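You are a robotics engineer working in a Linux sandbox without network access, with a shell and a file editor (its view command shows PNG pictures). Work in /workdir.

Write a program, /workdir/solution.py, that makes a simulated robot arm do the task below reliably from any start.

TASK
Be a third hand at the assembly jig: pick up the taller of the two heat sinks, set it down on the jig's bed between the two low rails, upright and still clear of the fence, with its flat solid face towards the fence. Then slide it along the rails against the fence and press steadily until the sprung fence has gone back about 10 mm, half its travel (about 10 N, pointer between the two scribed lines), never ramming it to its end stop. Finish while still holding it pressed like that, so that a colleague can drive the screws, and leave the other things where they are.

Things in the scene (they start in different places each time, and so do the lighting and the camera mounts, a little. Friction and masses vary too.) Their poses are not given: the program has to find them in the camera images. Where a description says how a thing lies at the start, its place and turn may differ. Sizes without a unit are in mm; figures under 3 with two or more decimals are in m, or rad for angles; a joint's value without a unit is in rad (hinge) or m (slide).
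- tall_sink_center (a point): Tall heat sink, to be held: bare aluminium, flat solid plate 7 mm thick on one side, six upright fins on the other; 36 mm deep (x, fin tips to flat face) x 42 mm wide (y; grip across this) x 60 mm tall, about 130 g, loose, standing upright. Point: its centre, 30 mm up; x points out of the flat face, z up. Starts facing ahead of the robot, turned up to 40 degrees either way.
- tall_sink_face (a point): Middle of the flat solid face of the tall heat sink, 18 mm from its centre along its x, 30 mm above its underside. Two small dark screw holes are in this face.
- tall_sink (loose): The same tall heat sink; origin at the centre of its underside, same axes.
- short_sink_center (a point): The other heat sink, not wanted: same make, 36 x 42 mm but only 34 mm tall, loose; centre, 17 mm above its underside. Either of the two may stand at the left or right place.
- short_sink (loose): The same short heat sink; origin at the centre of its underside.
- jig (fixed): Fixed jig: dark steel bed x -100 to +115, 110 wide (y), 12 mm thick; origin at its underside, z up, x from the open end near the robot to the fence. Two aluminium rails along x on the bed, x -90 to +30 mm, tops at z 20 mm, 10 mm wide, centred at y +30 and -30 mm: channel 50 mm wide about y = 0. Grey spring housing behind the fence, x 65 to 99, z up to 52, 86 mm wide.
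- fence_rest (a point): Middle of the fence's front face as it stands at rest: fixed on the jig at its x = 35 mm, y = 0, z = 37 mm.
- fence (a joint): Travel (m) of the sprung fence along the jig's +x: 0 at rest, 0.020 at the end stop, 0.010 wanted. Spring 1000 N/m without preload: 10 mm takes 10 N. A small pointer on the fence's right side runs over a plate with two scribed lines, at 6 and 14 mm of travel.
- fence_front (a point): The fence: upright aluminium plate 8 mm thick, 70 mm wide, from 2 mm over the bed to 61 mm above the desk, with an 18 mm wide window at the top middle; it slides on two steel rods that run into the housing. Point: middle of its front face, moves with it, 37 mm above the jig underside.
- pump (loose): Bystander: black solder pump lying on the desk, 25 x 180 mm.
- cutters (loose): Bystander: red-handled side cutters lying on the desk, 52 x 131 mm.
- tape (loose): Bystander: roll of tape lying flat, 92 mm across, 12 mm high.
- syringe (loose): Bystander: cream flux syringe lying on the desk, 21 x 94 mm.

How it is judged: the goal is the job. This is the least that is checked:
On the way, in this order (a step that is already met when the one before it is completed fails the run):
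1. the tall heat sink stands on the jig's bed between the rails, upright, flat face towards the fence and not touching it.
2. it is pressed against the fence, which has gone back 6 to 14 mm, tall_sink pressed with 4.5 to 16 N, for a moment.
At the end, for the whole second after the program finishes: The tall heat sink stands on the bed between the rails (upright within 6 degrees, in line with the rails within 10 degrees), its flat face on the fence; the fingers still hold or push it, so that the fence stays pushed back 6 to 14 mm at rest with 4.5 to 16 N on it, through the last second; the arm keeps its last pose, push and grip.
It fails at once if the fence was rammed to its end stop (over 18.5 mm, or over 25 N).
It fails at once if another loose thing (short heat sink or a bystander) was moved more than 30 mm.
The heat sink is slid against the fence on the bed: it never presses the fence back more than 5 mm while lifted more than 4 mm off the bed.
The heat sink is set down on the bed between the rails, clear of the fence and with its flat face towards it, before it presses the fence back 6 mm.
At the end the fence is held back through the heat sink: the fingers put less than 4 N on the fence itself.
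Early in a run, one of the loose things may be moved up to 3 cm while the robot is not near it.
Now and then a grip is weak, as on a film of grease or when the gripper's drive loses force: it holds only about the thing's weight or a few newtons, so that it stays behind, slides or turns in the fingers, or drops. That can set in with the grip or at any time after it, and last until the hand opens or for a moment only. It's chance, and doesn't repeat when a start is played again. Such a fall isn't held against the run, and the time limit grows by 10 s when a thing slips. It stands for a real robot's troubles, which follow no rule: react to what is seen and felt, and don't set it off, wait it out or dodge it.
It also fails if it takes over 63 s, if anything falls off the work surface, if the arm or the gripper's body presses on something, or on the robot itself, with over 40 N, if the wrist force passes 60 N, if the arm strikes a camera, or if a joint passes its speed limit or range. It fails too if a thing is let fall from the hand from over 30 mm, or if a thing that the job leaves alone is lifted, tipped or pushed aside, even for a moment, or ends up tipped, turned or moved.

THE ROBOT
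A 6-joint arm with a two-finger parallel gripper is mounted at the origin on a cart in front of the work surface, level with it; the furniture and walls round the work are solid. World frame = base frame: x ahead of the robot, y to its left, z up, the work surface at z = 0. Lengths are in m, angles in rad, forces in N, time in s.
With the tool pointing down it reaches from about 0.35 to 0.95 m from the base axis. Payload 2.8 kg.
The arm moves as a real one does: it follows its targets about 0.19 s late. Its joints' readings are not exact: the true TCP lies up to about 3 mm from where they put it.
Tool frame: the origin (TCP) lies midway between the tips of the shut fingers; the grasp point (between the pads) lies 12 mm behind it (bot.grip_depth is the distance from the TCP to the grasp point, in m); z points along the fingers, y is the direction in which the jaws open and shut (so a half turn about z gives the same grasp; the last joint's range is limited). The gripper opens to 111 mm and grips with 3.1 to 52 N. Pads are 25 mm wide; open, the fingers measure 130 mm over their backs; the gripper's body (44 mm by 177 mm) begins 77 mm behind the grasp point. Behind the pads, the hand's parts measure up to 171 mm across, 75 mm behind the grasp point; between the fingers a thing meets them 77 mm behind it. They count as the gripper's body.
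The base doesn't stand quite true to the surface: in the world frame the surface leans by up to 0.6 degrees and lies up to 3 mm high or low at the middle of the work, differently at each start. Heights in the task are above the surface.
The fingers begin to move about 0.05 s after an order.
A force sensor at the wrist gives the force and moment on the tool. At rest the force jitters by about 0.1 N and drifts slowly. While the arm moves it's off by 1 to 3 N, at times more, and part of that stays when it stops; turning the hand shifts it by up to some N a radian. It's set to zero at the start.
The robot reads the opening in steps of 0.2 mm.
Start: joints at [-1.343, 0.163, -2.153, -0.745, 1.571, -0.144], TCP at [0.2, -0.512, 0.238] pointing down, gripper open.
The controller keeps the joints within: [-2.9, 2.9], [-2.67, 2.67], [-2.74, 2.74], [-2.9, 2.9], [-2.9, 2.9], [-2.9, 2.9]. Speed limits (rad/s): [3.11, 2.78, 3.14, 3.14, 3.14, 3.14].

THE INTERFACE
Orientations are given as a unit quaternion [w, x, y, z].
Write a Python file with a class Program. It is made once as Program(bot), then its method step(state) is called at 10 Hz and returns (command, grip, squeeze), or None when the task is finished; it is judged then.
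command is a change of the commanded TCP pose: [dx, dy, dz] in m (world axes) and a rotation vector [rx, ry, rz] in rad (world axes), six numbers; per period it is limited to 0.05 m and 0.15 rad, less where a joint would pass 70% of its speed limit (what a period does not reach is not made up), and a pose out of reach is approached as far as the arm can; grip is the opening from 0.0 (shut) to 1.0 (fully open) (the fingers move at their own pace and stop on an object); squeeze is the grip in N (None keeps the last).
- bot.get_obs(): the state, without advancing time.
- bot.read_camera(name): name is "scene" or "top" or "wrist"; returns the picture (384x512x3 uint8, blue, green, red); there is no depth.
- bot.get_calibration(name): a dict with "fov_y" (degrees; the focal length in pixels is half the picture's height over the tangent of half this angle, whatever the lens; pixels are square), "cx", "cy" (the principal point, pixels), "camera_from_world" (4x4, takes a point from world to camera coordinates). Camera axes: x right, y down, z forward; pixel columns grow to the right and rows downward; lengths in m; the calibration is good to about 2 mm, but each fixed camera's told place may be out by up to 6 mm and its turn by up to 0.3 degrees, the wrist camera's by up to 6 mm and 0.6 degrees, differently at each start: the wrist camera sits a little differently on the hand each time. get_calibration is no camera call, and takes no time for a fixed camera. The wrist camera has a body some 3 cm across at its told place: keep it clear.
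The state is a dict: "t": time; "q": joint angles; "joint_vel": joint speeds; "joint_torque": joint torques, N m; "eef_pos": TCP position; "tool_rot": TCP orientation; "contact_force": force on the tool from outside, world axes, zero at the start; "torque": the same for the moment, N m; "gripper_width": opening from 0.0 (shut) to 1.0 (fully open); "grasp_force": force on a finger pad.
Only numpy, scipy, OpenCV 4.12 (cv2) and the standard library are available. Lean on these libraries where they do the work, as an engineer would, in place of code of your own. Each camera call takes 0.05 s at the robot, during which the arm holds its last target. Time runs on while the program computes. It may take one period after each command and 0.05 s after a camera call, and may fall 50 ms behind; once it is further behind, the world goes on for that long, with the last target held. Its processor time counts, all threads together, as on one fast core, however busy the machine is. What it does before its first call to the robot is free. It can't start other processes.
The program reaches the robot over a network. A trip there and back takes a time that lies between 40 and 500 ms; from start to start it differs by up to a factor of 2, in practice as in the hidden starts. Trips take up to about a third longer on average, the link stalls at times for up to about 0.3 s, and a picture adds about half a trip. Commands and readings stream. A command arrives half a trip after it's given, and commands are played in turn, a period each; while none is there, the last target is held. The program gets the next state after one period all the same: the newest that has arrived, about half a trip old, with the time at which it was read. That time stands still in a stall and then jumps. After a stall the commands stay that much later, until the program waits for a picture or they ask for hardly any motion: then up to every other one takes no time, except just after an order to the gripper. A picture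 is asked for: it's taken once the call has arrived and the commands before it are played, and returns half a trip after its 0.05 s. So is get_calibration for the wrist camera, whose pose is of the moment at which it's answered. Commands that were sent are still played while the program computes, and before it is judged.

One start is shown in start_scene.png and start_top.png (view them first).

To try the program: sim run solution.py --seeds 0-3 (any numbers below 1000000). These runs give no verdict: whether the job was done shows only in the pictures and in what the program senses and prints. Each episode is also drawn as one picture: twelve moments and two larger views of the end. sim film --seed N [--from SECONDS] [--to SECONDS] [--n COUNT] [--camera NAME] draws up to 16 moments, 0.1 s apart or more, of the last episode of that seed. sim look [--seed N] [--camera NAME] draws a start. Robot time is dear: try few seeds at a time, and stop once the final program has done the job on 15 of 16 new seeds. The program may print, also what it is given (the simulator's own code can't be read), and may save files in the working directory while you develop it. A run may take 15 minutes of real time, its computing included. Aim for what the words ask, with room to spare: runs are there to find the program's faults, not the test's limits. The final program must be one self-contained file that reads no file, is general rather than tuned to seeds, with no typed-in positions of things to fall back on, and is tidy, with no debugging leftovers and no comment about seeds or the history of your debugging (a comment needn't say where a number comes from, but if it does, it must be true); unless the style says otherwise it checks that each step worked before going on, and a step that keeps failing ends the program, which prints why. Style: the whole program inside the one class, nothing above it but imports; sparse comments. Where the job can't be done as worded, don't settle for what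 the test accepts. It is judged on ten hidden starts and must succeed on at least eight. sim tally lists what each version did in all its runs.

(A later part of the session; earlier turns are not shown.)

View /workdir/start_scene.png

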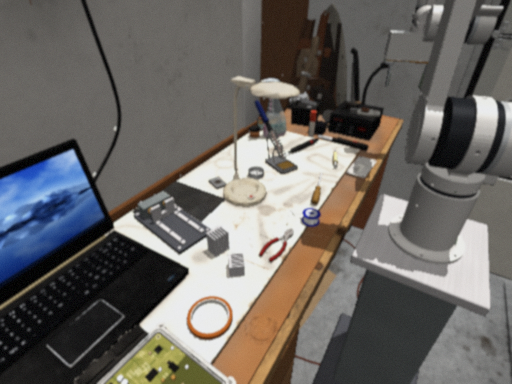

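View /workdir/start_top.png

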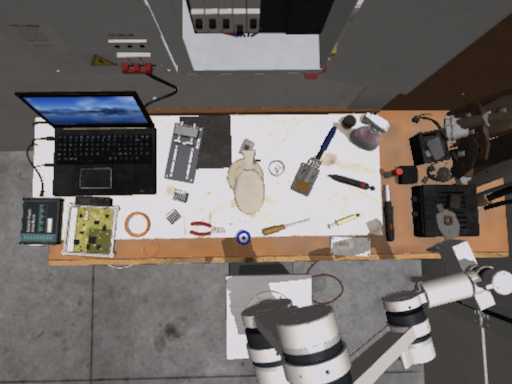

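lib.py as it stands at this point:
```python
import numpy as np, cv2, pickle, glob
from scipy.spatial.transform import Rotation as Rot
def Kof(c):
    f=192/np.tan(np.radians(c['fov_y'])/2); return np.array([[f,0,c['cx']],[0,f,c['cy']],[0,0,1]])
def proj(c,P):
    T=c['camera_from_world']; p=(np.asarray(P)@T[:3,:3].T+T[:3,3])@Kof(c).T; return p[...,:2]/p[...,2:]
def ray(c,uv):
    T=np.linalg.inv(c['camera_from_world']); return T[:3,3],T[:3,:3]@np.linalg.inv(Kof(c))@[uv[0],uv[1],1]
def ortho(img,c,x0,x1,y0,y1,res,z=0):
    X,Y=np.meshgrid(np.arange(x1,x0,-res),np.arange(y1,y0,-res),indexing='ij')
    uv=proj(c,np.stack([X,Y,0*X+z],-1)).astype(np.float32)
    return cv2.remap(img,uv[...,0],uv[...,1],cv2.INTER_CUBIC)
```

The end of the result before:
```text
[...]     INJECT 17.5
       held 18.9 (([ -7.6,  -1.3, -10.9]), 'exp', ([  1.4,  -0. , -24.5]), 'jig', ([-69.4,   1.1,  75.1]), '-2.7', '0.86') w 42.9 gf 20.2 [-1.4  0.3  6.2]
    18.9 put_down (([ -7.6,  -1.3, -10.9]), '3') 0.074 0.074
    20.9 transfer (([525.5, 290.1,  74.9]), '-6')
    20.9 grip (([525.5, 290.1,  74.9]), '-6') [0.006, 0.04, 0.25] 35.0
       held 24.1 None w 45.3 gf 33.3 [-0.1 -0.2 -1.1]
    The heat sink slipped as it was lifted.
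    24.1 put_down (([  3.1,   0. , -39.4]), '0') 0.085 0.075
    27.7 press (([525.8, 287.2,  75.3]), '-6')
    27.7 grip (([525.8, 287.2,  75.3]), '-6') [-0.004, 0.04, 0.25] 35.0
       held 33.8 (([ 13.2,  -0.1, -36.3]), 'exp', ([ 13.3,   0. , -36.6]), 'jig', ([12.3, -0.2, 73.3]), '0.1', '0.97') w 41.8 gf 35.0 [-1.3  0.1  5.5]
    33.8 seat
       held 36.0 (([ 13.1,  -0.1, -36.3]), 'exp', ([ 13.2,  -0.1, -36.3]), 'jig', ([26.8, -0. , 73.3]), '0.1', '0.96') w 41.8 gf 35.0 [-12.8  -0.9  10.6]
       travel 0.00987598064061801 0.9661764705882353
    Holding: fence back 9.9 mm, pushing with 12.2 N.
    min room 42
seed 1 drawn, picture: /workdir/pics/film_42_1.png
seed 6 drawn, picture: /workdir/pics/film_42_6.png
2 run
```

```bash
cd /workdir; sed -n '350,$p' solution.py; awk 'length>120{print FILENAME": "FNR}' solution.py
```

```text

    def set_gap(self, gap):
        if gap != self.gap:
            self.gap = gap
            yield from self.fingers_at_rest(gap + 0.002, gap - 0.002)

    def fingers_at_rest(self, widest, narrowest=0.0):
        for _ in range(20):
            time, opening = self.state["t"], self.opening()
            yield self.command(self.hand)
            still = self.state["t"] > time and abs(self.opening() - opening) < 0.0005
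            if still and narrowest <= opening <= widest:
                return

    def mean_force(self):
        readings = []
        for _ in range(2):
            yield self.command(self.hand)
            readings.append(self.state["contact_force"])
        return np.mean(readings, axis=0)

    def push(self, force):
        return -force @ self.jig[:3, 0]

    # ---- Moving ----

    def command(self, pose):
        turn = Rotation.from_matrix(self.hand_frame(pose)[:3, :3])
        change = np.r_[pose[:3] - self.hand[:3], (turn * self.turn.inv()).as_rotvec()]
        self.hand, self.turn = np.array(pose), turn
        return change

    def path(self, goal, speed, around_base=False):
        """Poses, one per period, that ease to the goal at no more than the given speed."""
        ends = np.array([self.hand, goal], float)
        length = np.linalg.norm(ends[1, :3] - ends[0, :3])
        if around_base:
            ends[:, :2] = np.c_[np.hypot(ends[:, 0], ends[:, 1]), np.arctan2(ends[:, 1], ends[:, 0])]
            length = ends[:, 0].max() * abs(ends[1, 1] - ends[0, 1])
        seconds = max(length / speed, abs(ends[1, 3:] - ends[0, 3:]).max() / 0.8)
        rates = np.convolve(np.ones(int(10 * seconds) + 1), np.hanning(7 if speed > 0.05 else 4)[1:-1])
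        poses = ends[0] + np.outer(np.cumsum(rates) / rates.sum(), ends[1] - ends[0])
        if around_base:
            poses[:, :2] = poses[:, :1] * np.c_[np.cos(poses[:, 1]), np.sin(poses[:, 1])]
        return poses

    def move(self, goal, speed, around_base=False, stop=None):
        for pose in self.path(goal, speed, around_base):
            if stop and stop():
                return
            yield self.command(pose)

    def travel(self, goal):
        """Moves above the things on the desk, by a detour if the straight way passes near the lamp."""
        goal = np.array(goal, float)
        room = [self.clearance(pose[:3], *pose[3:]) for pose in np.linspace(self.hand, goal, 10)]
        if min(room) < min(room[0], room[-1], 0.02) - 0.003:
            via = self.survey_pose(max(goal[2], 0.09))
            via[3:] = (self.hand[3] + goal[3]) / 2, 0.2
            yield from self.move(via, 0.2)
        yield from self.move(goal, 0.2)

    def rise(self):
        """Lifts the open fingers over the heat sink's top, leaning the hand as the lamp demands."""
        above = np.r_[self.hand[:2], max(self.hand[2], self.jig[2, 3] + self.BED + self.TALL + 0.015)]
        pitch = self.best_pitch([(above, self.hand[3])])[0]
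        yield from self.move(np.r_[self.hand[:4], pitch], 0.08)
        yield from self.move(np.r_[above, self.hand[3], pitch], 0.08)

    def settle(self):
        for _ in range(15):
            yield self.command(self.hand)
            arrived = np.linalg.norm(self.state["eef_pos"] - self.hand[:3]) < 0.003
            if arrived and abs(self.state["joint_vel"]).max() < 0.03:
                return
        if np.linalg.norm(self.state["eef_pos"] - self.hand[:3]) > 0.008:
            # What the arm could not reach is not made up, so go on from where it is.
            self.hand[:3] = self.state["eef_pos"]
            self.turn = Rotation.from_quat(self.state["tool_rot"], scalar_first=True)

    # ---- Frames ----

    @staticmethod
    def frame(position, rotvec=(0, 0, 0)):
        pose = np.eye(4)
        pose[:3, :3] = cv2.Rodrigues(np.array(rotvec, float))[0]
        pose[:3, 3] = position
        return pose

    @staticmethod
    def apply(pose, points):
        return np.asarray(points) @ pose[:3, :3].T + pose[:3, 3]

    @staticmethod
    def heading(pose):
        return np.arctan2(pose[1, 0], pose[0, 0])

    def tool_frame(self, state):
        return self.frame(state["eef_pos"], Rotation.from_quat(state["tool_rot"], scalar_first=True).as_rotvec())

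    def hand_frame(self, pose):
        lean = self.frame((0, 0, 0), (0, -pose[4], 0))
        return self.frame(pose[:3], (0, 0, pose[3])) @ lean @ np.diag([1.0, -1, -1, 1])

    def on_bed(self, x, y=0.0):
        return self.frame(self.apply(self.jig, (x, y, self.BED + self.TALL)), (0, 0, self.heading(self.jig)))

    def hand_for(self, sink, held):
        """Hand pose, at the present pitch, that brings the held heat sink to the given place."""
        pose = np.r_[0, 0, 0, self.heading(sink), self.hand[4]]
        pose[:3] = sink[:3, 3] - self.apply(self.hand_frame(pose), held[:3, 3])
        return pose

    # ---- Room for the arm ----

    def lamp_points(self):
        around, up = np.meshgrid(np.linspace(0, 2 * np.pi, 40, endpoint=False), np.linspace(-1.4, 1.4, 11))
        sphere = np.stack([np.cos(up) * np.cos(around), np.cos(up) * np.sin(around), np.sin(up)], axis=-1)
        head = sphere.reshape(-1, 3) * self.LAMP_RADII + self.LAMP_CENTRE
        neck = [np.add(self.LAMP_CENTRE, (x, 0.024, 0)) for x in np.linspace(0.06, 0.13, 8)]
        return np.vstack([head, neck])

    def lamp_to_cylinder(self, start, end, radius):
        length = np.linalg.norm(end - start)
        along = (self.lamp - start) @ (end - start) / length
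        across = np.sqrt(np.maximum(np.sum((self.lamp - start) ** 2, axis=1) - along ** 2, 0))
        return self.least_distance(np.c_[abs(along - length / 2) - length / 2, across - radius])

    @staticmethod
    def least_distance(excess):
        return np.min(np.linalg.norm(np.maximum(excess, 0), axis=1) + np.minimum(excess.max(axis=1), 0))

    def clearance(self, tip, yaw, pitch):
        """Least room between the arm and the lamp, the base column or the elbow's limit."""
        tool = self.hand_frame(np.r_[tip, yaw, pitch])
        jaws, fingers, up = tool[:3, 1], tool[:3, 2], np.array([0, 0, 1.0])
        wrist = tip - self.HAND * fingers
        swing = np.arctan2(wrist[1], wrist[0]) - np.arcsin(self.SIDE_OFFSET / np.hypot(*wrist[:2]))
        out, side = np.array([np.cos(swing), np.sin(swing), 0]), np.array([-np.sin(swing), np.cos(swing), 0])
        link = np.cross(fingers, side)
        joint4 = wrist - self.SIDE_OFFSET * side - self.WRIST_LINK * link / np.linalg.norm(link)
        reach, rise = joint4 @ out, joint4[2] - self.SHOULDER
        bend = np.arccos(np.clip((reach ** 2 + rise ** 2 - self.UPPER_ARM ** 2 - self.FOREARM ** 2)
                                 / (2 * self.UPPER_ARM * self.FOREARM), -1, 1))
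        lean = np.arctan2(reach, rise) - np.arctan2(self.FOREARM * np.sin(bend),
                                                    self.UPPER_ARM + self.FOREARM * np.cos(bend))
        elbow = self.SHOULDER * up + self.UPPER_ARM * (np.sin(lean) * out + np.cos(lean) * up)
        along = (elbow - joint4) / self.FOREARM
        local = (self.lamp - joint4) @ np.c_[along, np.cross(side, along), side]
        body = tip - 0.125 * fingers
        return min(
            self.least_distance(abs(local - [self.FOREARM / 2, 0, 0.02]) - [self.FOREARM / 2, 0.039, 0.013]),
            self.lamp_to_cylinder(joint4 - 0.057 * side, joint4 + 0.096 * side, 0.043),
            self.lamp_to_cylinder(joint4 + self.SIDE_OFFSET * side, wrist, 0.034),
            self.lamp_to_cylinder(wrist - 0.062 * fingers, wrist + 0.07 * fingers, 0.033),
            self.lamp_to_cylinder(elbow, elbow + 0.17 * side, 0.07),
            self.lamp_to_cylinder(body - 0.089 * jaws, body + 0.089 * jaws, 0.043),
            reach - 0.115,
            0.3 * (self.ELBOW_LIMIT - bend))

    def best_pitch(self, places):
        """The pitch that leaves the arm most room at all (tip, yaw) places, and its merit."""
        def merit(pitch):
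            room = min(self.clearance(tip, yaw, pitch) for tip, yaw in places)
            return min(room, 0.018) - 0.01 * abs(pitch - 0.25)

        return max(((pitch, merit(pitch)) for pitch in np.arange(-0.2, 0.41, 0.05)), key=lambda pair: pair[1])

    # ---- Seeing ----

    @staticmethod
    def make_view(picture, calibration, camera):
        focal = picture.shape[0] / 2 / np.tan(np.radians(calibration["fov_y"]) / 2)
        matrix = np.array([[focal, 0, calibration["cx"]], [0, focal, calibration["cy"]], [0, 0, 1]])
        grey = cv2.cvtColor(picture, cv2.COLOR_BGR2GRAY).astype(np.float32)
        return {"grey": grey, "projection": matrix @ camera[:3]}

    def look(self):
        yield from self.settle()
        picture = self.bot.read_camera("wrist")
        self.state = self.bot.get_obs()
        tool = self.tool_frame(self.state)
        return dict(self.make_view(picture, self.lens, self.camera_from_tool @ np.linalg.inv(tool)), tool=tool)

    def calibrate_wrist_camera(self):
        """Corrects the told camera mount by fitting the outline of the open fingers."""
        self.lens = self.bot.get_calibration("wrist")
        told = self.lens["camera_from_world"] @ self.tool_frame(self.state)
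        lines = []
        for side, pad in ((1, 56.3), (-1, -55.5)):
            lines += [self.edge_points([(9, pad, -1.6), (-10, pad, -1.6)], -side, 1),
                      self.edge_points([(-11, pad, -3), (-11, pad, -42)], -side, 1.3),
                      self.edge_points([(12.5, side * 66.1, -55), (12.5, side * 63, -3)], -side, 1.3),
                      self.edge_points([(12.5, side * 61.5, 0), (12.5, side * 58.5, 0)], -side, 0.4)]
        model = np.vstack(lines)
        model[:, :3], model[:, 3:6] = self.apply(told, model[:, :3]), model[:, 3:6] @ told[:3, :3].T
        for _ in range(3):
            view = self.make_view(self.bot.read_camera("wrist"), self.lens, np.eye(4))
            start = self.best_shift(view, model[::3], np.eye(4), (0.008, 0.008, 0.004), 0.002)
            correction, found = self.fit(view, model, start, [0.004] * 6, (6, 3, 2))
            if found > 0.6:
                self.camera_from_tool = correction @ told
                return
        raise self.Failure("the fingers were not recognised in the wrist camera")

    def find_jig(self):
        """Rough pose of the jig from the top camera."""
        calibration = self.bot.get_calibration("top")
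        bed = self.edge_points([(0, 55, 12), (-100, 55, 12), (-100, -55, 12), (0, -55, 12)], -1, 2)
        model = np.vstack([self.rail_model, bed])
        for _ in range(3):
            view = self.make_view(self.bot.read_camera("top"), calibration, calibration["camera_from_world"])
            score, jig = self.match(view, model, 0.004, (0.6, 0, 0.02), 0.42, np.arange(-0.7, 0.71, 0.04), 1)[0]
            if score > 0.5:
                jig[2, 3] = 0
                return jig
        raise self.Failure("the jig was not found")

    def find_sinks(self, view, centre, radius, yaw, yaw_range, count):
        """Heat sinks whose tops lie near the centre, best first."""
        yaws = yaw + np.arange(-yaw_range, yaw_range + 0.01, 0.07)
        matches = self.match(view, self.sink_model, 0.001, centre, radius, yaws, count)
        sinks = [self.fit_fins(view, start) for score, start in matches if score > 0.3]
        return [sink for sink, found in sorted(sinks, key=lambda pair: -pair[1]) if found > 0.58]

    def fit_sink(self, view, start):
        return self.fit(view, self.sink_model, start, [0.02] * 3 + [0.015, 0.015, 0.1], (3, 2, 1.5))

    def fit_fins(self, view, start):
        """The fins repeat, so a fit is moved a fin at a time for as long as that improves it."""
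        best = self.fit_sink(view, start)
        for _ in range(3):
            other = max((self.fit_sink(view, best[0] @ self.frame((0, shift, 0))) for shift in (-0.0078, 0.0078)),
                        key=lambda pair: pair[1])
            if other[1] <= best[1]:
                break
            best = other
        return best

    def nearest_tall(self, view, expected):
        middle = self.jig[2, 3] + (self.TALL + self.SHORT) / 2
        for radius, count in ((0.025, 1), (0.09, 2)):
            for sink in self.find_sinks(view, expected[:3, 3], radius, self.heading(expected), 0.7, count):
                if middle < sink[2, 3] < middle + 0.04:
                    return sink
        return None

    def follow_short(self, view):
        if self.short is not None:
            sinks = self.find_sinks(view, self.short[:3, 3], 0.035, self.heading(self.short), 0.35, 1)
            if sinks and abs(sinks[0][2, 3] - self.short[2, 3]) < 0.01:
                self.short = sinks[0]

    def fence_travel(self, view, held):
        """How far back the fence is seen to be, or, where its edges are faint, the face that presses it."""
        to_jig = np.linalg.inv(self.jig)
        face = (to_jig @ view["tool"] @ held)[0, 3] + self.HALF_DEPTH - self.FENCE_X
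        fence, found = self.fit(view, self.fence_model, self.jig @ self.frame((face, 0, 0)),
                                [0.002, 0.001] + [0.0002] * 4, (4, 2))
        return (to_jig @ fence)[0, 3] if found > 0.4 else face

    def match(self, view, edges, pixel, centre, radius, yaws, count):
        """Best separate (score, pose) matches of a square-cornered outline in the level plane through centre."""
        half = np.ceil(abs(edges[:, :2]).max(axis=0) / pixel).astype(int) + 2
        columns, rows = (np.rint(edges[:, :2] / pixel).astype(int) + half).T
        templates = np.zeros((4, 2 * half[1] + 1, 2 * half[0] + 1), np.float32)
        brighter = edges[:, 6] * np.array([-edges[:, 4], edges[:, 3], edges[:, 4], -edges[:, 3]])
        np.add.at(templates, (brighter.argmax(axis=0), rows, columns), 1 / len(edges))
        shade = np.log(view["grey"] + 40)
        margin = int(radius / pixel)
        corner = -pixel * (half + margin)
        plane = np.array([[pixel, 0, corner[0]], [0, pixel, corner[1]], [0, 0, 0], [0, 0, 1]])
        hits = []
        for yaw in yaws:
            pose = self.frame(centre, (0, 0, yaw))
            plan = cv2.warpPerspective(shade, view["projection"] @ pose @ plane, (2 * (half + margin) + 1).tolist(),
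                                       flags=cv2.INTER_LINEAR | cv2.WARP_INVERSE_MAP, borderValue=float(shade.mean()))
            dx, dy = cv2.Sobel(plan, -1, 1, 0, scale=3.5), cv2.Sobel(plan, -1, 0, 1, scale=3.5)
            scores = sum(cv2.matchTemplate(np.clip(slope, -0.2, 1), template, cv2.TM_CCORR)
                         for slope, template in zip((dx, dy, -dx, -dy), templates))
            for _ in range(count):
                _, score, _, spot = cv2.minMaxLoc(scores)
                hits.append((score, pose @ self.frame([*pixel * (np.array(spot) - margin), 0])))
                cv2.circle(scores, spot, int(0.04 / pixel), -1, cv2.FILLED)
        best = []
        for score, pose in sorted(hits, key=lambda hit: -hit[0]):
            if len(best) < count and all(np.linalg.norm(pose[:3, 3] - kept[:3, 3]) > 0.04 for _, kept in best):
                best.append((score, pose))
        return best

    def best_shift(self, view, edges, start, extents, step):
        def contrast(pose):
            return np.minimum(self.edge_strength(view, edges, pose, offsets)[2].max(axis=1), 15).mean()

        offsets = np.linspace(-2000 * step, 2000 * step, 7)
        grid = np.meshgrid(*[np.arange(-extent, extent + step / 2, step) for extent in extents])
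        return max((start @ self.frame(shift) for shift in np.reshape(grid, (3, -1)).T), key=contrast)

    def fit(self, view, edges, start, spread, reaches):
        """The pose that lays the model's edges on the picture's, and the share of them found there."""
        def moved(change):
            return start @ self.frame(*np.split(change * spread, 2))

        def misses(change):
            return np.sum((self.project(view, edges[:, :3], moved(change)) - targets) * normals, axis=1)

        def residuals(change):
            return np.r_[weights * np.arcsinh(4 * misses(change) / reach), change]

        solution = np.zeros(6)
        for reach in reaches:
            offsets = np.arange(-reach, reach + 0.01, 0.25)
            pixels, normals, strength = self.edge_strength(view, edges, moved(solution), offsets)
            best = np.argmax(strength * (1 - 0.5 * (offsets / reach) ** 2), axis=1)
            peaks = strength[np.arange(len(best)), best]
            targets = pixels + offsets[best, None] * normals
            weights = np.clip((peaks - 2) / 10, 0, 1)
            solution = least_squares(residuals, solution, ftol=1e-3, max_nfev=10).x
        offsets = np.arange(-1.5, 1.51, 0.25)
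        strength = self.edge_strength(view, edges, moved(solution), offsets)[2]
        found = [(rise.max(axis=1) > 5) & (abs(offsets[rise.argmax(axis=1)]) < 0.8) for rise in (strength, -strength)]
        return moved(solution), np.mean(np.maximum(found[0], 0.7 * found[1]))

    def edge_strength(self, view, edges, pose, offsets):
        """Rise in brightness, in per cent, across each model edge point at pixel offsets along its normal."""
        def brightness(spots):
            return np.mean([cv2.remap(view["grey"], np.float32(spots + shift * along[:, None]), None,
                                      cv2.INTER_LINEAR, borderValue=np.nan) for shift in (-1, 0, 1)], axis=0)

        pixels = self.project(view, edges[:, :3], pose)
        along = self.project(view, edges[:, :3] + 0.001 * edges[:, 3:6], pose) - pixels
        along /= np.linalg.norm(along, axis=1, keepdims=True)
        normals = edges[:, 6:] * np.c_[along[:, 1], -along[:, 0]]
        places = pixels[:, None] + offsets[None, :, None] * normals[:, None]
        inside, outside = brightness(places + 0.7 * normals[:, None]), brightness(places - 0.7 * normals[:, None])
        rise = 100 * (inside - outside) / np.maximum(inside.mean(axis=1, keepdims=True), 100)
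        return pixels, normals, np.nan_to_num(rise)

    @staticmethod
    def project(view, points, pose):
        projection = view["projection"] @ pose
        image = points @ projection[:, :3].T + projection[:, 3]
        return image[:, :2] / image[:, 2:]

    @staticmethod
    def edge_points(corners_mm, polarity, step_mm):
        """Rows of point, tangent and polarity (1: brighter on the left) along a polyline."""
        rows = []
        corners = np.array(corners_mm, float)
        for start, end in zip(corners[:-1], corners[1:]):
            length = np.linalg.norm(end - start)
            count = max(1, int(length / step_mm))
            for share in (np.arange(count) + 0.5) / count:
                rows.append([*(start + share * (end - start)) / 1000, *(end - start) / length, polarity])
        return np.array(rows)

    def rectangle(self, x0, x1, y0, y1, z):
        return self.edge_points([(x0, y0, z), (x1, y0, z), (x1, y1, z), (x0, y1, z), (x0, y0, z)], 1, 2)

    @staticmethod
    def comb():
        """Outline in mm of a heat sink's top: the plate and six fins."""
        corners = [(18, -21), (18, 21)]
        for y in np.linspace(21, -18, 6):
            corners += [(11, y), (-18, y), (-18, y - 3), (11, y - 3)]
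        return corners + [corners[0]]
```

```bash
cd /workdir; python3 mkdev.py; sim run dev.py --seeds 23,26,40,49,53,56 | sed 's/array//g' | grep -v -e ' seat' -e put_down -e drawn | cut -c1-170
cat > t6.py <<'E'
from lib import *
np.set_printoptions(precision=1,suppress=True,linewidth=170)
for f in sorted(glob.glob('d/r_*.pkl'))[-26:]:
    D=pickle.load(open(f,'rb'));J=np.linalg.inv(D['jig']);r=[]
    for v in D['views'][4:]:
        fs=[x for x in v['fits'] if len(x[0])>250]
        if len(fs)>=3:
            T=max(fs[:3],key=lambda x:x[2]);r.append('%.1fdeg z%.1f q%.2f'%(np.degrees(np.arccos(T[1][2,2])),(J@T[1])[2,3]*1e3,T[2]))
    print(f[-11:-4],'cal %.2f'%D['views'][0]['fits'][0][2],' | '.join(r))
E
python3 t6.py
```

```text
seed 23: ran (33.08 s, 1.31 s of it while the program computed)
  peaks (forces smoothed over 0.04 s; joint_speed as a share of its limit): {'wrist_N': 17.52, 'joint_speed': 0.47}
  printed:
    /workdir/d/r_1799221008034.pkl
    9.5 inspect (([423.9, 214. ,  58.9]), '-26')
    11.5 transfer (([423.5, 214.6,  62.7]), '-26')
    11.5 grip (([423.5, 214.6,  62.7]), '-26') [0.004, 0.024, 0.25] 20.0
       held 17.3 (([  1.6,   0.1, -25.1]), 'exp', ([  1.3,   0. , -24. ]), 'jig', ([-173.1,  -48.3,  102.9]), '-14.5', '0.83') w 42.0 gf 20.0 [-0.1  0.4 -1.4]
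       held 19.6 (([  1.2,   0. , -24.3]), 'exp', ([  1.6,   0.1, -25.1]), 'jig', ([-65.2,  -0.5, 103.3]), '0.3', '0.87') w 42.0 gf 20.0 [-0.3  0.4 -1.5]
    22.6 press (([539.5, 239.8,  74.5]), '-11')
    22.6 grip (([539.5, 239.8,  74.5]), '-11') [-0.004, 0.04, 0.35] 35.0
       held 28.7 (([ 18. ,  -0.1, -36. ]), 'exp', ([ 17.8,   0. , -35.9]), 'jig', ([12.3, -0.1, 72.8]), '0.1', '0.96') w 41.8 gf 35.0 [-0.3  0.2 -1.3]
       held 31.4 (([ 17.8,  -0.2, -36. ]), 'exp', ([ 18. ,  -0.1, -36. ]), 'jig', ([26.7,  0.3, 72.5]), '0.1', '0.90') w 41.8 gf 35.0 [-13.5   1.   11.1]
       travel 0.01000881808465559 0.8750000000000002
    Holding: fence back 10.0 mm, pushing with 13.1 N.
    min room 18
seed 26: ran (32.25 s, 0.97 s of it while the program computed)
  peaks (forces smoothed over 0.04 s; joint_speed as a share of its limit): {'wrist_N': 16.97, 'joint_speed': 0.48}
  printed:
    /workdir/d/r_1799221008146.pkl
    9.0 inspect (([365.9, 283.5,  54.2]), '-33')
    11.2 transfer (([365.7, 283.6,  58.5]), '-33')
    11.2 grip (([365.7, 283.6,  58.5]), '-33') [0.004, 0.024, 0.25] 20.0
       held 16.8 (([  1.7,  -0. , -24. ]), 'exp', ([  1.5,   0. , -23.9]), 'jig', ([-233.9,   42.9,  100.8]), '-38.4', '0.83') w 42.0 gf 20.0 [-0.5  0.2 -2. ]
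       held 19.2 (([  1.6,   0. , -23.8]), 'exp', ([  1.7,  -0. , -24. ]), 'jig', ([-65.4,  -0.6, 102.6]), '-0.2', '0.85') w 42.0 gf 20.0 [ 0.1  0.2 -1.9]
    22.2 press (([538.7, 256.4,  69.4]), '6')
    22.2 grip (([538.7, 256.4,  69.4]), '6') [-0.004, 0.04, 0.25] 35.0
       held 28.3 (([ 14.5,  -0. , -37.7]), 'exp', ([ 14.3,   0. , -37.7]), 'jig', ([12.6, -0.5, 72.4]), '0.2', '0.96') w 41.8 gf 35.0 [-1.3 -0.5  5.8]
       held 30.6 (([ 14.5,  -0. , -37.8]), 'exp', ([ 14.5,  -0. , -37.7]), 'jig', ([26.9, -0.5, 72.5]), '0.2', '0.96') w 41.8 gf 35.0 [-12.2  -2.3  11. ]
       travel 0.009915045404616296 0.9382352941176471
    Holding: fence back 9.9 mm, pushing with 12.7 N.
    min room 25
seed 40: ran (30.03 s, 1.01 s of it while the program computed)
  peaks (forces smoothed over 0.04 s; joint_speed as a share of its limit): {'wrist_N': 16.42, 'joint_speed': 0.49}
  printed:
    /workdir/d/r_1799221008120.pkl
    8.6 inspect (([402.8, 180.8,  60.7]), '-33')
    10.6 transfer (([401.6, 181.4,  62. ]), '-33')
    10.6 grip (([401.6, 181.4,  62. ]), '-33') [0.004, 0.024, 0.25] 20.0
       held 16.0 (([  1.2,  -0.1, -24.5]), 'exp', ([  1.2,   0. , -23.9]), 'jig', ([-182.1,  -90. ,   86.7]), '-20.4', '0.89') w 42.0 gf 19.9 [-0.4 -0.4 -1.5]
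       held 18.1 (([  1.3,  -0.2, -24.6]), 'exp', ([  1.2,  -0.1, -24.5]), 'jig', ([-65. ,  -0.6,  89.5]), '-0.0', '0.90') w 42.0 gf 19.9 [-0.1 -0.8 -1.2]
    20.7 press (([536.3, 242.4,  72.6]), '-13')
    20.7 grip (([536.3, 242.4,  72.6]), '-13') [-0.004, 0.04, 0.35] 35.0
       held 26.5 (([ 17.4,  -0.3, -36. ]), 'exp', ([ 17.4,   0. , -35.7]), 'jig', ([12.2, -0. , 71.9]), '0.0', '0.96') w 41.8 gf 35.0 [-1.5 -0.2  5.4]
       held 28.5 (([ 17.2,  -0.3, -35.9]), 'exp', ([ 17.4,  -0.3, -36. ]), 'jig', ([26.5,  0.2, 71.7]), '0.0', '0.94') w 41.8 gf 35.0 [-13.    0.9  10. ]
       travel 0.009666196380317515 0.8426470588235295
    Holding: fence back 9.7 mm, pushing with 12.9 N.
    min room 20
seed 49: ran (31.52 s, 0.98 s of it while the program computed)
  peaks (forces smoothed over 0.04 s; joint_speed as a share of its limit): {'wrist_N': 16.52, 'joint_speed': 0.47}
  printed:
    /workdir/d/r_1799221008137.pkl
    8.6 inspect (([369.7, 350.3,  60.9]), '21')
    10.8 transfer (([369.1, 350.4,  64. ]), '21')
    10.8 grip (([369.1, 350.4,  64. ]), '21') [0.004, 0.024, 0.25] 20.0
       held 16.1 (([  2. ,   0.1, -24.5]), 'exp', ([  1.7,   0. , -23.8]), 'jig', ([-235.3,  108.6,  101. ]), '18.1', '0.77') w 42.0 gf 20.0 [ 0.6 -0.3 -1.8]
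       held 18.5 (([  1.9,   0.1, -24.3]), 'exp', ([  2. ,   0.1, -24.5]), 'jig', ([-65.4,  -0. , 103.4]), '0.1', '0.82') w 42.0 gf 20.0 [ 0.   0.1 -1.2]
    22.0 press (([546. , 250.6,  75.2]), '3')
    22.0 grip (([546. , 250.6,  75.2]), '3') [-0.004, 0.04, 0.25] 35.0
       held 27.7 (([ 14.1,   0.1, -36.7]), 'exp', ([ 14.,   0., -37.]), 'jig', ([12.5, -0.7, 72. ]), '0.3', '0.94') w 41.8 gf 35.0 [-0.8 -0.1  5. ]
       held 29.9 (([ 14.1,   0.1, -36.8]), 'exp', ([ 14.1,   0.1, -36.7]), 'jig', ([26.7, -0.6, 72.1]), '0.2', '0.94') w 41.8 gf 35.0 [-12.3  -1.5  10.4]
       travel 0.00984416833370394 0.75
    Holding: fence back 9.8 mm, pushing with 12.5 N.
    min room 18
seed 53: ran (31.95 s, 0.97 s of it while the program computed)
  peaks (forces smoothed over 0.04 s; joint_speed as a share of its limit): {'wrist_N': 15.54, 'joint_speed': 0.48}
  printed:
    /workdir/d/r_1799221105614.pkl
    9.1 inspect (([367.7, 285.3,  59.8]), '23')
    11.0 transfer (([366.7, 285.6,  62.5]), '23')
    11.0 grip (([366.7, 285.6,  62.5]), '23') [0.004, 0.024, 0.25] 20.0
       held 16.4 (([  2.2,   0.1, -24.5]), 'exp', ([  1.9,   0. , -23.8]), 'jig', ([-204.4,   23. ,   87.4]), '10.5', '0.99') w 42.0 gf 20.0 [ 0.4 -0.3 -1. ]
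       held 18.6 (([  2.2,   0.1, -24.6]), 'exp', ([  2.2,   0.1, -24.5]), 'jig', ([-65. ,  -0.3,  90.5]), '-0.2', '0.95') w 42.0 gf 20.0 [-0.3 -0.1 -0.7]
    21.3 press (([509. , 291.4,  74.1]), '12')
    21.3 grip (([509. , 291.4,  74.1]), '12') [-0.004, 0.04, 0.25] 35.0
       held 27.4 (([ 14.2,   0.1, -37.9]), 'exp', ([ 13.7,   0. , -37.3]), 'jig', ([12.3, -0.7, 72.8]), '0.0', '0.93') w 41.8 gf 35.0 [ 0.1 -0.  -1.2]
       held 30.3 (([ 14.3,   0.1, -37.9]), 'exp', ([ 14.2,   0.1, -37.9]), 'jig', ([27. , -0.5, 72. ]), '0.0', '0.92') w 41.8 gf 35.0 [-11.1  -3.8   9.5]
       travel 0.010084901004289493 0.9176470588235294
    Holding: fence back 10.1 mm, pushing with 12.6 N.
    min room 25
seed 56: ran (32.42 s, 0.92 s of it while the program computed)
  peaks (forces smoothed over 0.04 s; joint_speed as a share of its limit): {'wrist_N': 17.85, 'joint_speed': 0.51}
  printed:
    /workdir/d/r_1799221107001.pkl
    9.0 inspect (([338.5, 377.4,  55.9]), '13')
    11.2 transfer (([337.3, 377.7,  58.8]), '12')
    11.2 grip (([337.3, 377.7,  58.8]), '12') [0.004, 0.024, 0.25] 20.0
       held 16.7 (([  2. ,   0. , -25.3]), 'exp', ([  1.7,   0. , -23.9]), 'jig', ([-214.9,  117.2,   88.4]), '6.3', '0.92') w 42.0 gf 20.0 [ 0.   0.4 -1.5]
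       held 19.1 (([  2. ,  -0. , -25.1]), 'exp', ([  2. ,   0. , -25.3]), 'jig', ([-65.4,  -0.3,  89.6]), '-0.1', '0.95') w 42.0 gf 20.0 [-0.   0.3 -1.3]
    22.1 press (([499.5, 276.1,  70.9]), '6')
    22.1 grip (([499.5, 276.1,  70.9]), '6') [-0.004, 0.04, 0.25] 35.0
       held 28.2 (([ 14.2,  -0. , -38.7]), 'exp', ([ 13.7,   0. , -37.2]), 'jig', ([12.1, -0.5, 72.2]), '-0.1', '0.96') w 41.8 gf 35.0 [-0.3  0.2 -1.5]
       held 30.8 (([ 14.1,  -0. , -38.6]), 'exp', ([ 14.2,  -0. , -38.7]), 'jig', ([26.8, -0.4, 72. ]), '-0.1', '0.97') w 41.8 gf 35.0 [-12.7  -2.8  11. ]
       travel 0.010042373979898045 0.7323529411764705
    Holding: fence back 10.0 mm, pushing with 12.7 N.
    min room 48
6 run
8704698 cal 0.98 0.6deg z58.2 q0.99 | 1.0deg z71.9 q0.98
8704918 cal 0.95 1.1deg z59.5 q0.79 | 1.5deg z59.9 q0.63 | 0.5deg z72.2 q0.84
8954062 cal 0.95 1.3deg z59.7 q0.73
8954335 cal 0.98 1.4deg z58.2 q0.91
8955403 cal 0.91 0.1deg z57.4 q0.89
8955634 cal 0.95 0.5deg z58.0 q0.97
9091044 cal 0.95 1.4deg z59.7 q0.73 | 0.5deg z72.1 q0.78
9091096 cal 0.91 0.7deg z57.0 q0.95 | 0.4deg z71.7 q0.92
9091166 cal 0.98 1.7deg z57.9 q0.91 | 1.0deg z72.0 q0.89
9092046 cal 0.94 1.5deg z59.2 q0.81 | 0.2deg z71.6 q0.94
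9591412 cal 0.92 0.8deg z59.1 q0.87 | 0.9deg z57.5 q0.40 | 0.6deg z57.6 q0.19 | 0.4deg z57.2 q0.96 | 0.7deg z59.1 q0.88 | 1.1deg z72.2 q0.82
9717486 cal 0.95 0.4deg z59.4 q0.78 | 0.5deg z53.3 q0.24 | 0.7deg z59.4 q0.37 | 1.3deg z59.6 q0.26 | 0.6deg z57.2 q0.89 | 0.6deg z54.2 q0.33 | 0.9deg z59.3 q0.86 | 0.3deg z72.6 q0.84
9857363 cal 0.92 0.3deg z59.8 q0.89 | 0.9deg z72.5 q0.93 | 1.4deg z73.1 q0.95
9999585 cal 0.96 0.7deg z59.6 q0.94 | 0.4deg z73.2 q0.89
0208577 cal 0.96 0.8deg z58.6 q0.90 | 7.1deg z71.0 q0.89 | 5.9deg z71.4 q0.93 | 1.5deg z71.9 q0.90 | 0.9deg z71.5 q0.95 | 0.4deg z72.2 q0.93
0208579 cal 0.96 0.6deg z60.7 q0.89 | 6.3deg z70.6 q0.88 | 4.9deg z70.5 q0.92 | 0.9deg z72.5 q0.91
0208775 cal 0.98 1.5deg z57.9 q0.89 | 5.7deg z72.5 q0.87 | 1.9deg z71.9 q0.89
0410128 cal 0.93 1.0deg z58.5 q0.98 | 0.6deg z71.6 q0.96 | 0.4deg z72.3 q0.98
0861705 cal 0.96 0.4deg z60.6 q0.90 | 0.9deg z72.2 q0.84
0862485 cal 0.96 0.6deg z60.3 q0.85 | 7.4deg z73.2 q0.91 | 0.5deg z73.6 q0.86
1008034 cal 0.96 0.6deg z59.8 q0.74 | 1.2deg z72.1 q0.92
1008120 cal 0.97 0.3deg z59.4 q0.92 | 0.6deg z71.7 q0.95
1008137 cal 0.91 0.6deg z59.0 q0.83 | 1.1deg z71.9 q0.85
1008146 cal 0.93 1.2deg z59.9 q0.82 | 1.0deg z72.1 q0.93
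1105614 cal 0.92 0.7deg z59.6 q0.99 | 0.3deg z72.5 q0.95
1107001 cal 0.94 0.0deg z58.0 q0.94 | 0.3deg z70.9 q0.97
```

```bash
cd /workdir; md5sum solution.py; sim run solution.py --seeds 200-207
```

```text
bbc867922f8ace44dbcd5988fb35fabd  solution.py
seed 200: ran (33.4 s, 0.88 s of it while the program computed)
  peaks (forces smoothed over 0.04 s; joint_speed as a share of its limit): {'wrist_N': 17.75, 'joint_speed': 0.51}
  printed:
    Holding: fence back 9.7 mm, pushing with 13.6 N.
seed 201: ran (31.95 s, 1.13 s of it while the program computed)
  peaks (forces smoothed over 0.04 s; joint_speed as a share of its limit): {'wrist_N': 16.27, 'joint_speed': 0.5}
  printed:
    Holding: fence back 9.8 mm, pushing with 12.4 N.
seed 202: ran (33.76 s, 1.15 s of it while the program computed)
  peaks (forces smoothed over 0.04 s; joint_speed as a share of its limit): {'wrist_N': 17.06, 'joint_speed': 0.46}
  printed:
    Holding: fence back 10.0 mm, pushing with 12.8 N.
seed 203: ran (35.23 s, 1.78 s of it while the program computed)
  peaks (forces smoothed over 0.04 s; joint_speed as a share of its limit): {'wrist_N': 17.24, 'joint_speed': 0.47}
  printed:
    Holding: fence back 10.1 mm, pushing with 13.0 N.
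seed 204: ran (30.06 s, 0.73 s of it while the program computed)
  peaks (forces smoothed over 0.04 s; joint_speed as a share of its limit): {'wrist_N': 16.63, 'joint_speed': 0.49}
  printed:
    Holding: fence back 9.9 mm, pushing with 12.9 N.
seed 205: ran (32.32 s, 0.72 s of it while the program computed)
  peaks (forces smoothed over 0.04 s; joint_speed as a share of its limit): {'wrist_N': 16.54, 'joint_speed': 0.46}
  printed:
    Holding: fence back 9.9 mm, pushing with 12.6 N.
seed 206: ran (30.32 s, 0.71 s of it while the program computed)
  peaks (forces smoothed over 0.04 s; joint_speed as a share of its limit): {'wrist_N': 17.07, 'joint_speed': 0.5}
  printed:
    Holding: fence back 9.8 mm, pushing with 13.0 N.
seed 207: ran (31.56 s, 0.77 s of it while the program computed)
  peaks (forces smoothed over 0.04 s; joint_speed as a share of its limit): {'wrist_N': 16.33, 'joint_speed': 0.44}
  printed:
    Holding: fence back 9.9 mm, pushing with 12.7 N.
seed 200 drawn, picture: /workdir/pics/film_56_200.png
seed 201 drawn, picture: /workdir/pics/film_56_201.png
seed 202 drawn, picture: /workdir/pics/film_56_202.png
seed 203 drawn, picture: /workdir/pics/film_56_203.png
seed 204 drawn, picture: /workdir/pics/film_56_204.png
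seed 205 drawn, picture: /workdir/pics/film_56_205.png
seed 206 drawn, picture: /workdir/pics/film_56_206.png
seed 207 drawn, picture: /workdir/pics/film_56_207.png
8 run
```

```bash
cd /workdir; sim run solution.py --seeds 208-215; python3 - <<'E'
import cv2,glob,numpy as np
W=[];T=[]
for s in range(200,216):
    im=cv2.imread(sorted(glob.glob(f'pics/film_*_{s}.png'))[-1])
    w=im[740:1090,100:500].copy();cv2.putText(w,str(s),(5,20),0,.7,(0,255,255),2);W.append(w)
    a=cv2.resize(im[60:200,40:240],None,fx=1.25,fy=1.25);b=cv2.resize(im[510:650,940:1140],None,fx=1.25,fy=1.25);t=np.hstack([a,b]);cv2.putText(t,str(s),(5,20),0,.7,(0,255,255),2);T.append(t)
for n,L in(('o',W),('o2',T)):cv2.imwrite(f'pics/{n}.png',np.vstack([np.hstack(L[i:i+4]) for i in range(0,16,4)]))
E
```

View /workdir/pics/o.png

View /workdir/pics/o2.png

```text
seed 208: ran (33.76 s, 1.42 s of it while the program computed)
  peaks (forces smoothed over 0.04 s; joint_speed as a share of its limit): {'wrist_N': 14.84, 'joint_speed': 0.62}
  printed:
    Holding: fence back 9.5 mm, pushing with 11.8 N.
seed 209: ran (30.09 s, 0.84 s of it while the program computed)
  peaks (forces smoothed over 0.04 s; joint_speed as a share of its limit): {'wrist_N': 16.85, 'joint_speed': 0.48}
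  printed:
    Holding: fence back 9.6 mm, pushing with 12.8 N.
seed 210: ran (37.21 s, 0.95 s of it while the program computed)
  peaks (forces smoothed over 0.04 s; joint_speed as a share of its limit): {'wrist_N': 16.64, 'joint_speed': 0.48}
  printed:
    The heat sink slipped as it was lifted.
    Holding: fence back 9.9 mm, pushing with 12.0 N.
seed 211: ran (39.13 s, 0.81 s of it while the program computed)
  peaks (forces smoothed over 0.04 s; joint_speed as a share of its limit): {'wrist_N': 17.16, 'joint_speed': 0.47}
  printed:
    The heat sink slipped while sliding.
    Holding: fence back 9.7 mm, pushing with 12.3 N.
seed 212: ran (29.93 s, 0.96 s of it while the program computed)
  peaks (forces smoothed over 0.04 s; joint_speed as a share of its limit): {'wrist_N': 16.53, 'joint_speed': 0.45}
  printed:
    Holding: fence back 9.9 mm, pushing with 12.4 N.
seed 213: ran (30.72 s, 0.78 s of it while the program computed)
  peaks (forces smoothed over 0.04 s; joint_speed as a share of its limit): {'wrist_N': 17.07, 'joint_speed': 0.49}
  printed:
    Holding: fence back 9.9 mm, pushing with 12.9 N.
seed 214: ran (32.03 s, 0.82 s of it while the program computed)
  peaks (forces smoothed over 0.04 s; joint_speed as a share of its limit): {'wrist_N': 17.2, 'joint_speed': 0.48}
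  printed:
    Holding: fence back 10.0 mm, pushing with 13.4 N.
seed 215: ran (32.17 s, 0.76 s of it while the program computed)
  peaks (forces smoothed over 0.04 s; joint_speed as a share of its limit): {'wrist_N': 16.22, 'joint_speed': 0.47}
  printed:
    Holding: fence back 10.0 mm, pushing with 12.1 N.
seed 208 drawn, picture: /workdir/pics/film_64_208.png
seed 209 drawn, picture: /workdir/pics/film_64_209.png
seed 210 drawn, picture: /workdir/pics/film_64_210.png
seed 211 drawn, picture: /workdir/pics/film_64_211.png
seed 212 drawn, picture: /workdir/pics/film_64_212.png
seed 213 drawn, picture: /workdir/pics/film_64_213.png
seed 214 drawn, picture: /workdir/pics/film_64_214.png
seed 215 drawn, picture: /workdir/pics/film_64_215.png
8 run
```

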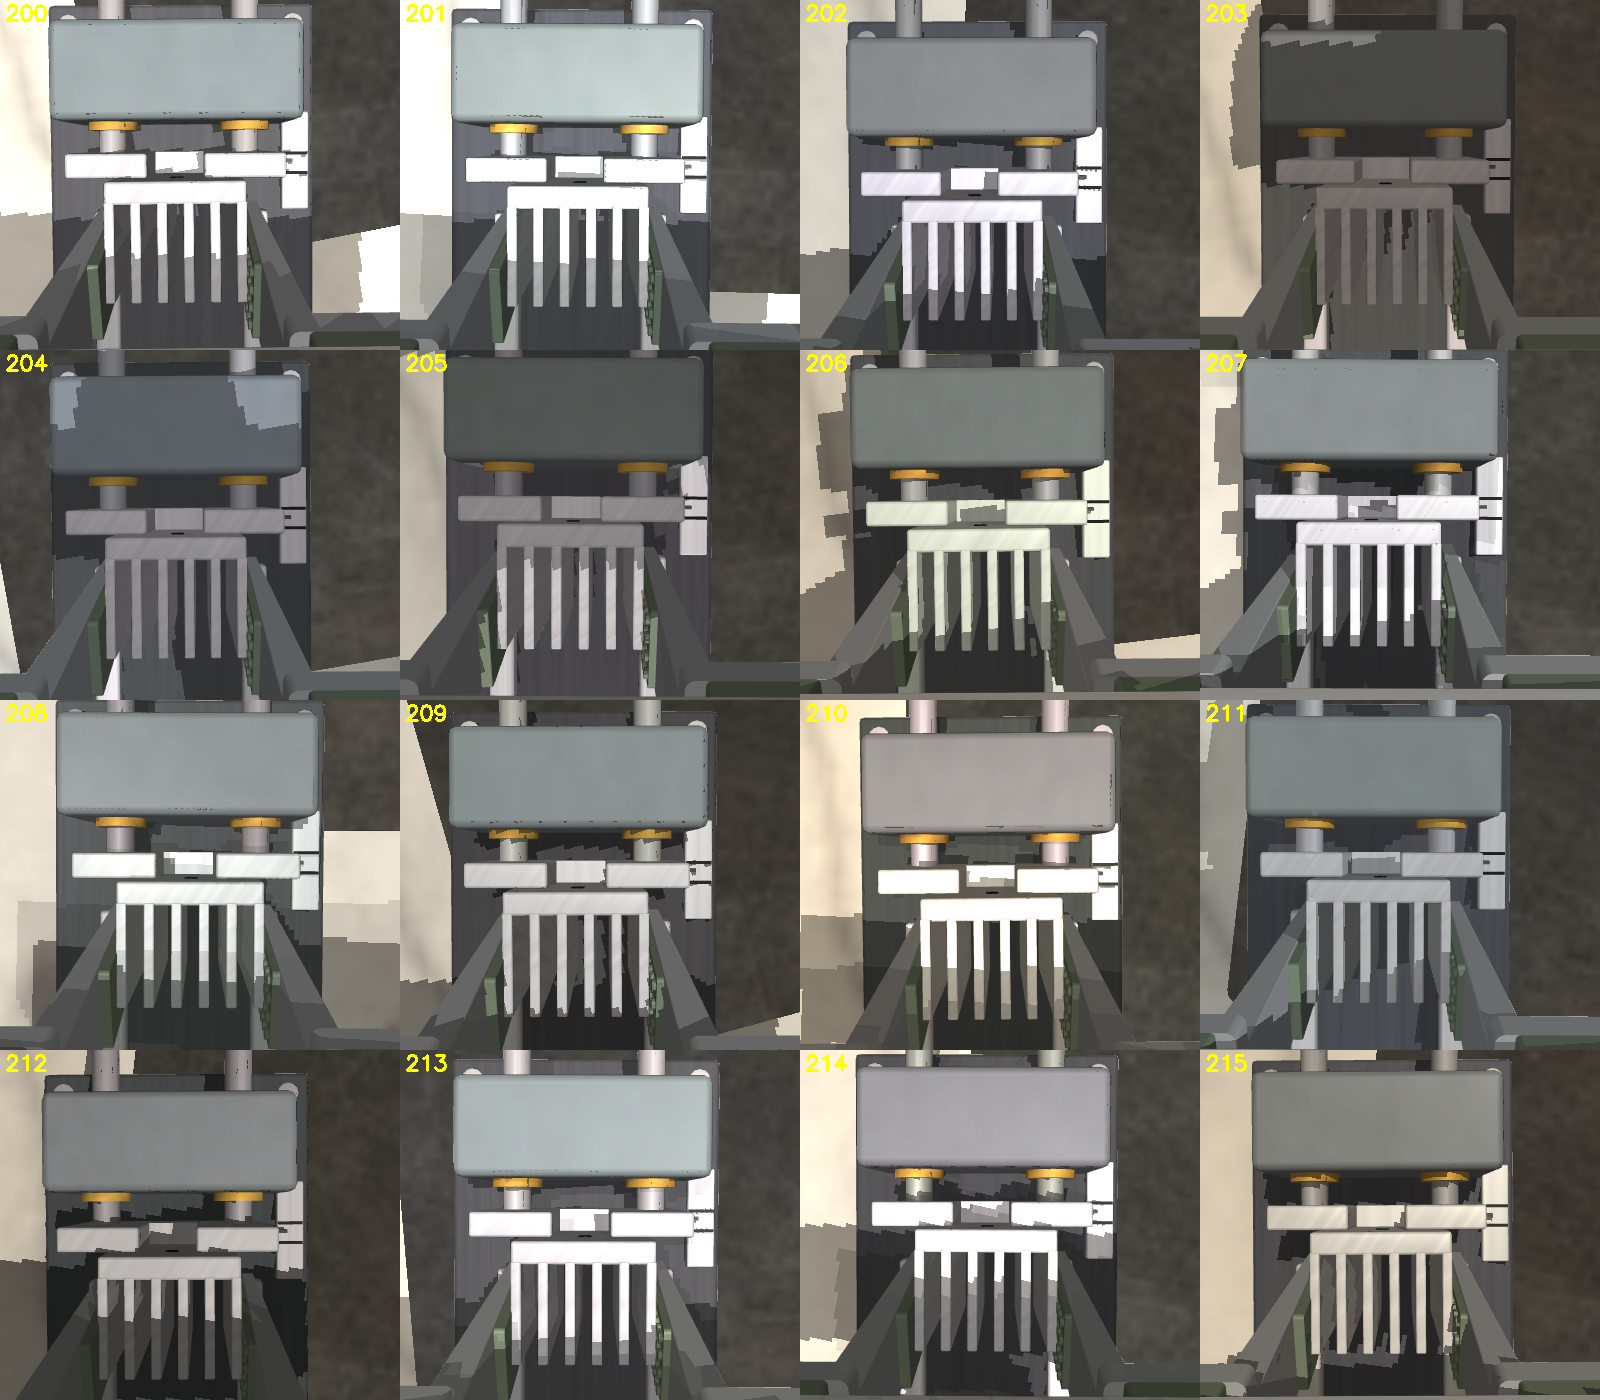

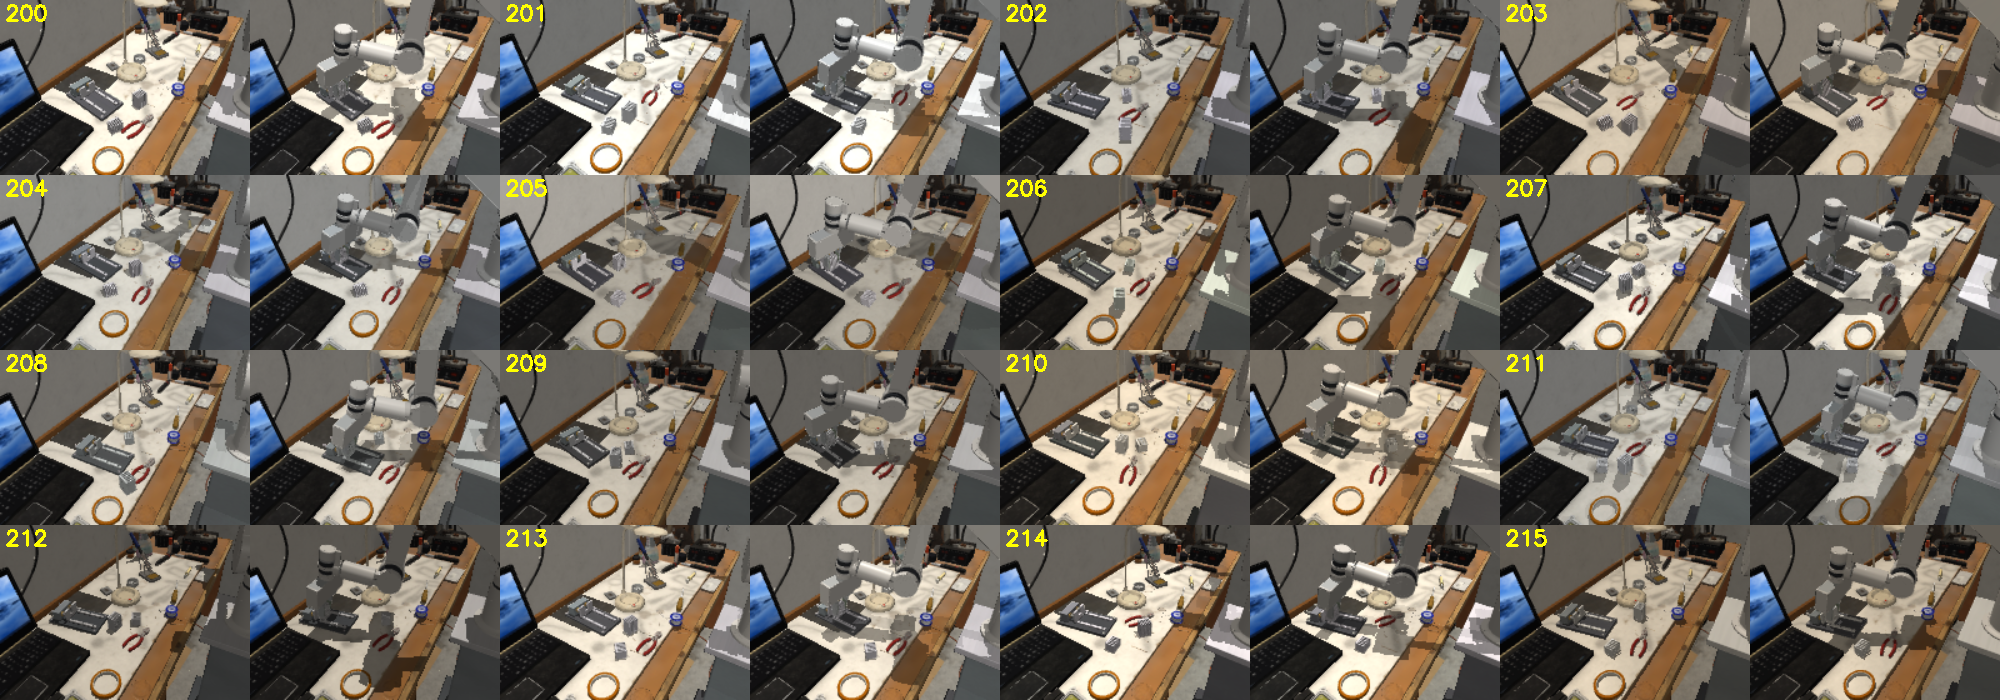

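```bash
cd /workdir; md5sum solution.py; sim tally | cut -c1-220 | tail -45; grep -n -i -E 'seed|debug|open\(|pickle' solution.py
```

```text
bbc867922f8ace44dbcd5988fb35fabd  solution.py
versions 1-5: 20 runs
version 6, dev.py: 4 runs, on seeds 2-3,5,7; peak wrist force 32 N, highest fall 0 mm, largest shift of a thing to be left alone 0 mm
version 7, dev.py: 4 runs, on seeds 3,7,31,42; peak wrist force 10 N, highest fall 0 mm, largest shift of a thing to be left alone 0 mm
version 8, dev.py: 4 runs, on seeds 3,7,31,37; peak wrist force 18 N, highest fall 0 mm, largest shift of a thing to be left alone 0 mm
version 9, dev_a.py: 1 runs, on seeds 0; peak wrist force 17 N, highest fall 10 mm, largest shift of a thing to be left alone 0 mm
version 10, dev_b.py: 1 runs, on seeds 2; peak wrist force 17 N, highest fall 14 mm, largest shift of a thing to be left alone 0 mm
version 11, dev_c.py: 1 runs, on seeds 4; peak wrist force 16 N, highest fall 0 mm, largest shift of a thing to be left alone 0 mm
version 12, dev_d.py: 1 runs, on seeds 6; peak wrist force 17 N, highest fall 0 mm, largest shift of a thing to be left alone 0 mm
version 13, dev_b.py: 3 runs, on seeds 1,6-7; peak wrist force 26 N, highest fall 9 mm, largest shift of a thing to be left alone 0 mm
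version 14, dev_d.py: 1 runs, on seeds 5; peak wrist force 16 N, highest fall 0 mm, largest shift of a thing to be left alone 0 mm
version 15, dev_b.py: 2 runs, on seeds 1,6; peak wrist force 29 N, highest fall 9 mm, largest shift of a thing to be left alone 0 mm
version 16, dev.py: 6 runs, on seeds 23,26,40,49,53,56; peak wrist force 18 N, highest fall 0 mm, largest shift of a thing to be left alone 0 mm
version 17, solution.py as it stands: 16 runs, on seeds 200-215; peak wrist force 18 N, highest fall 0 mm, largest shift of a thing to be left alone 0 mm
```

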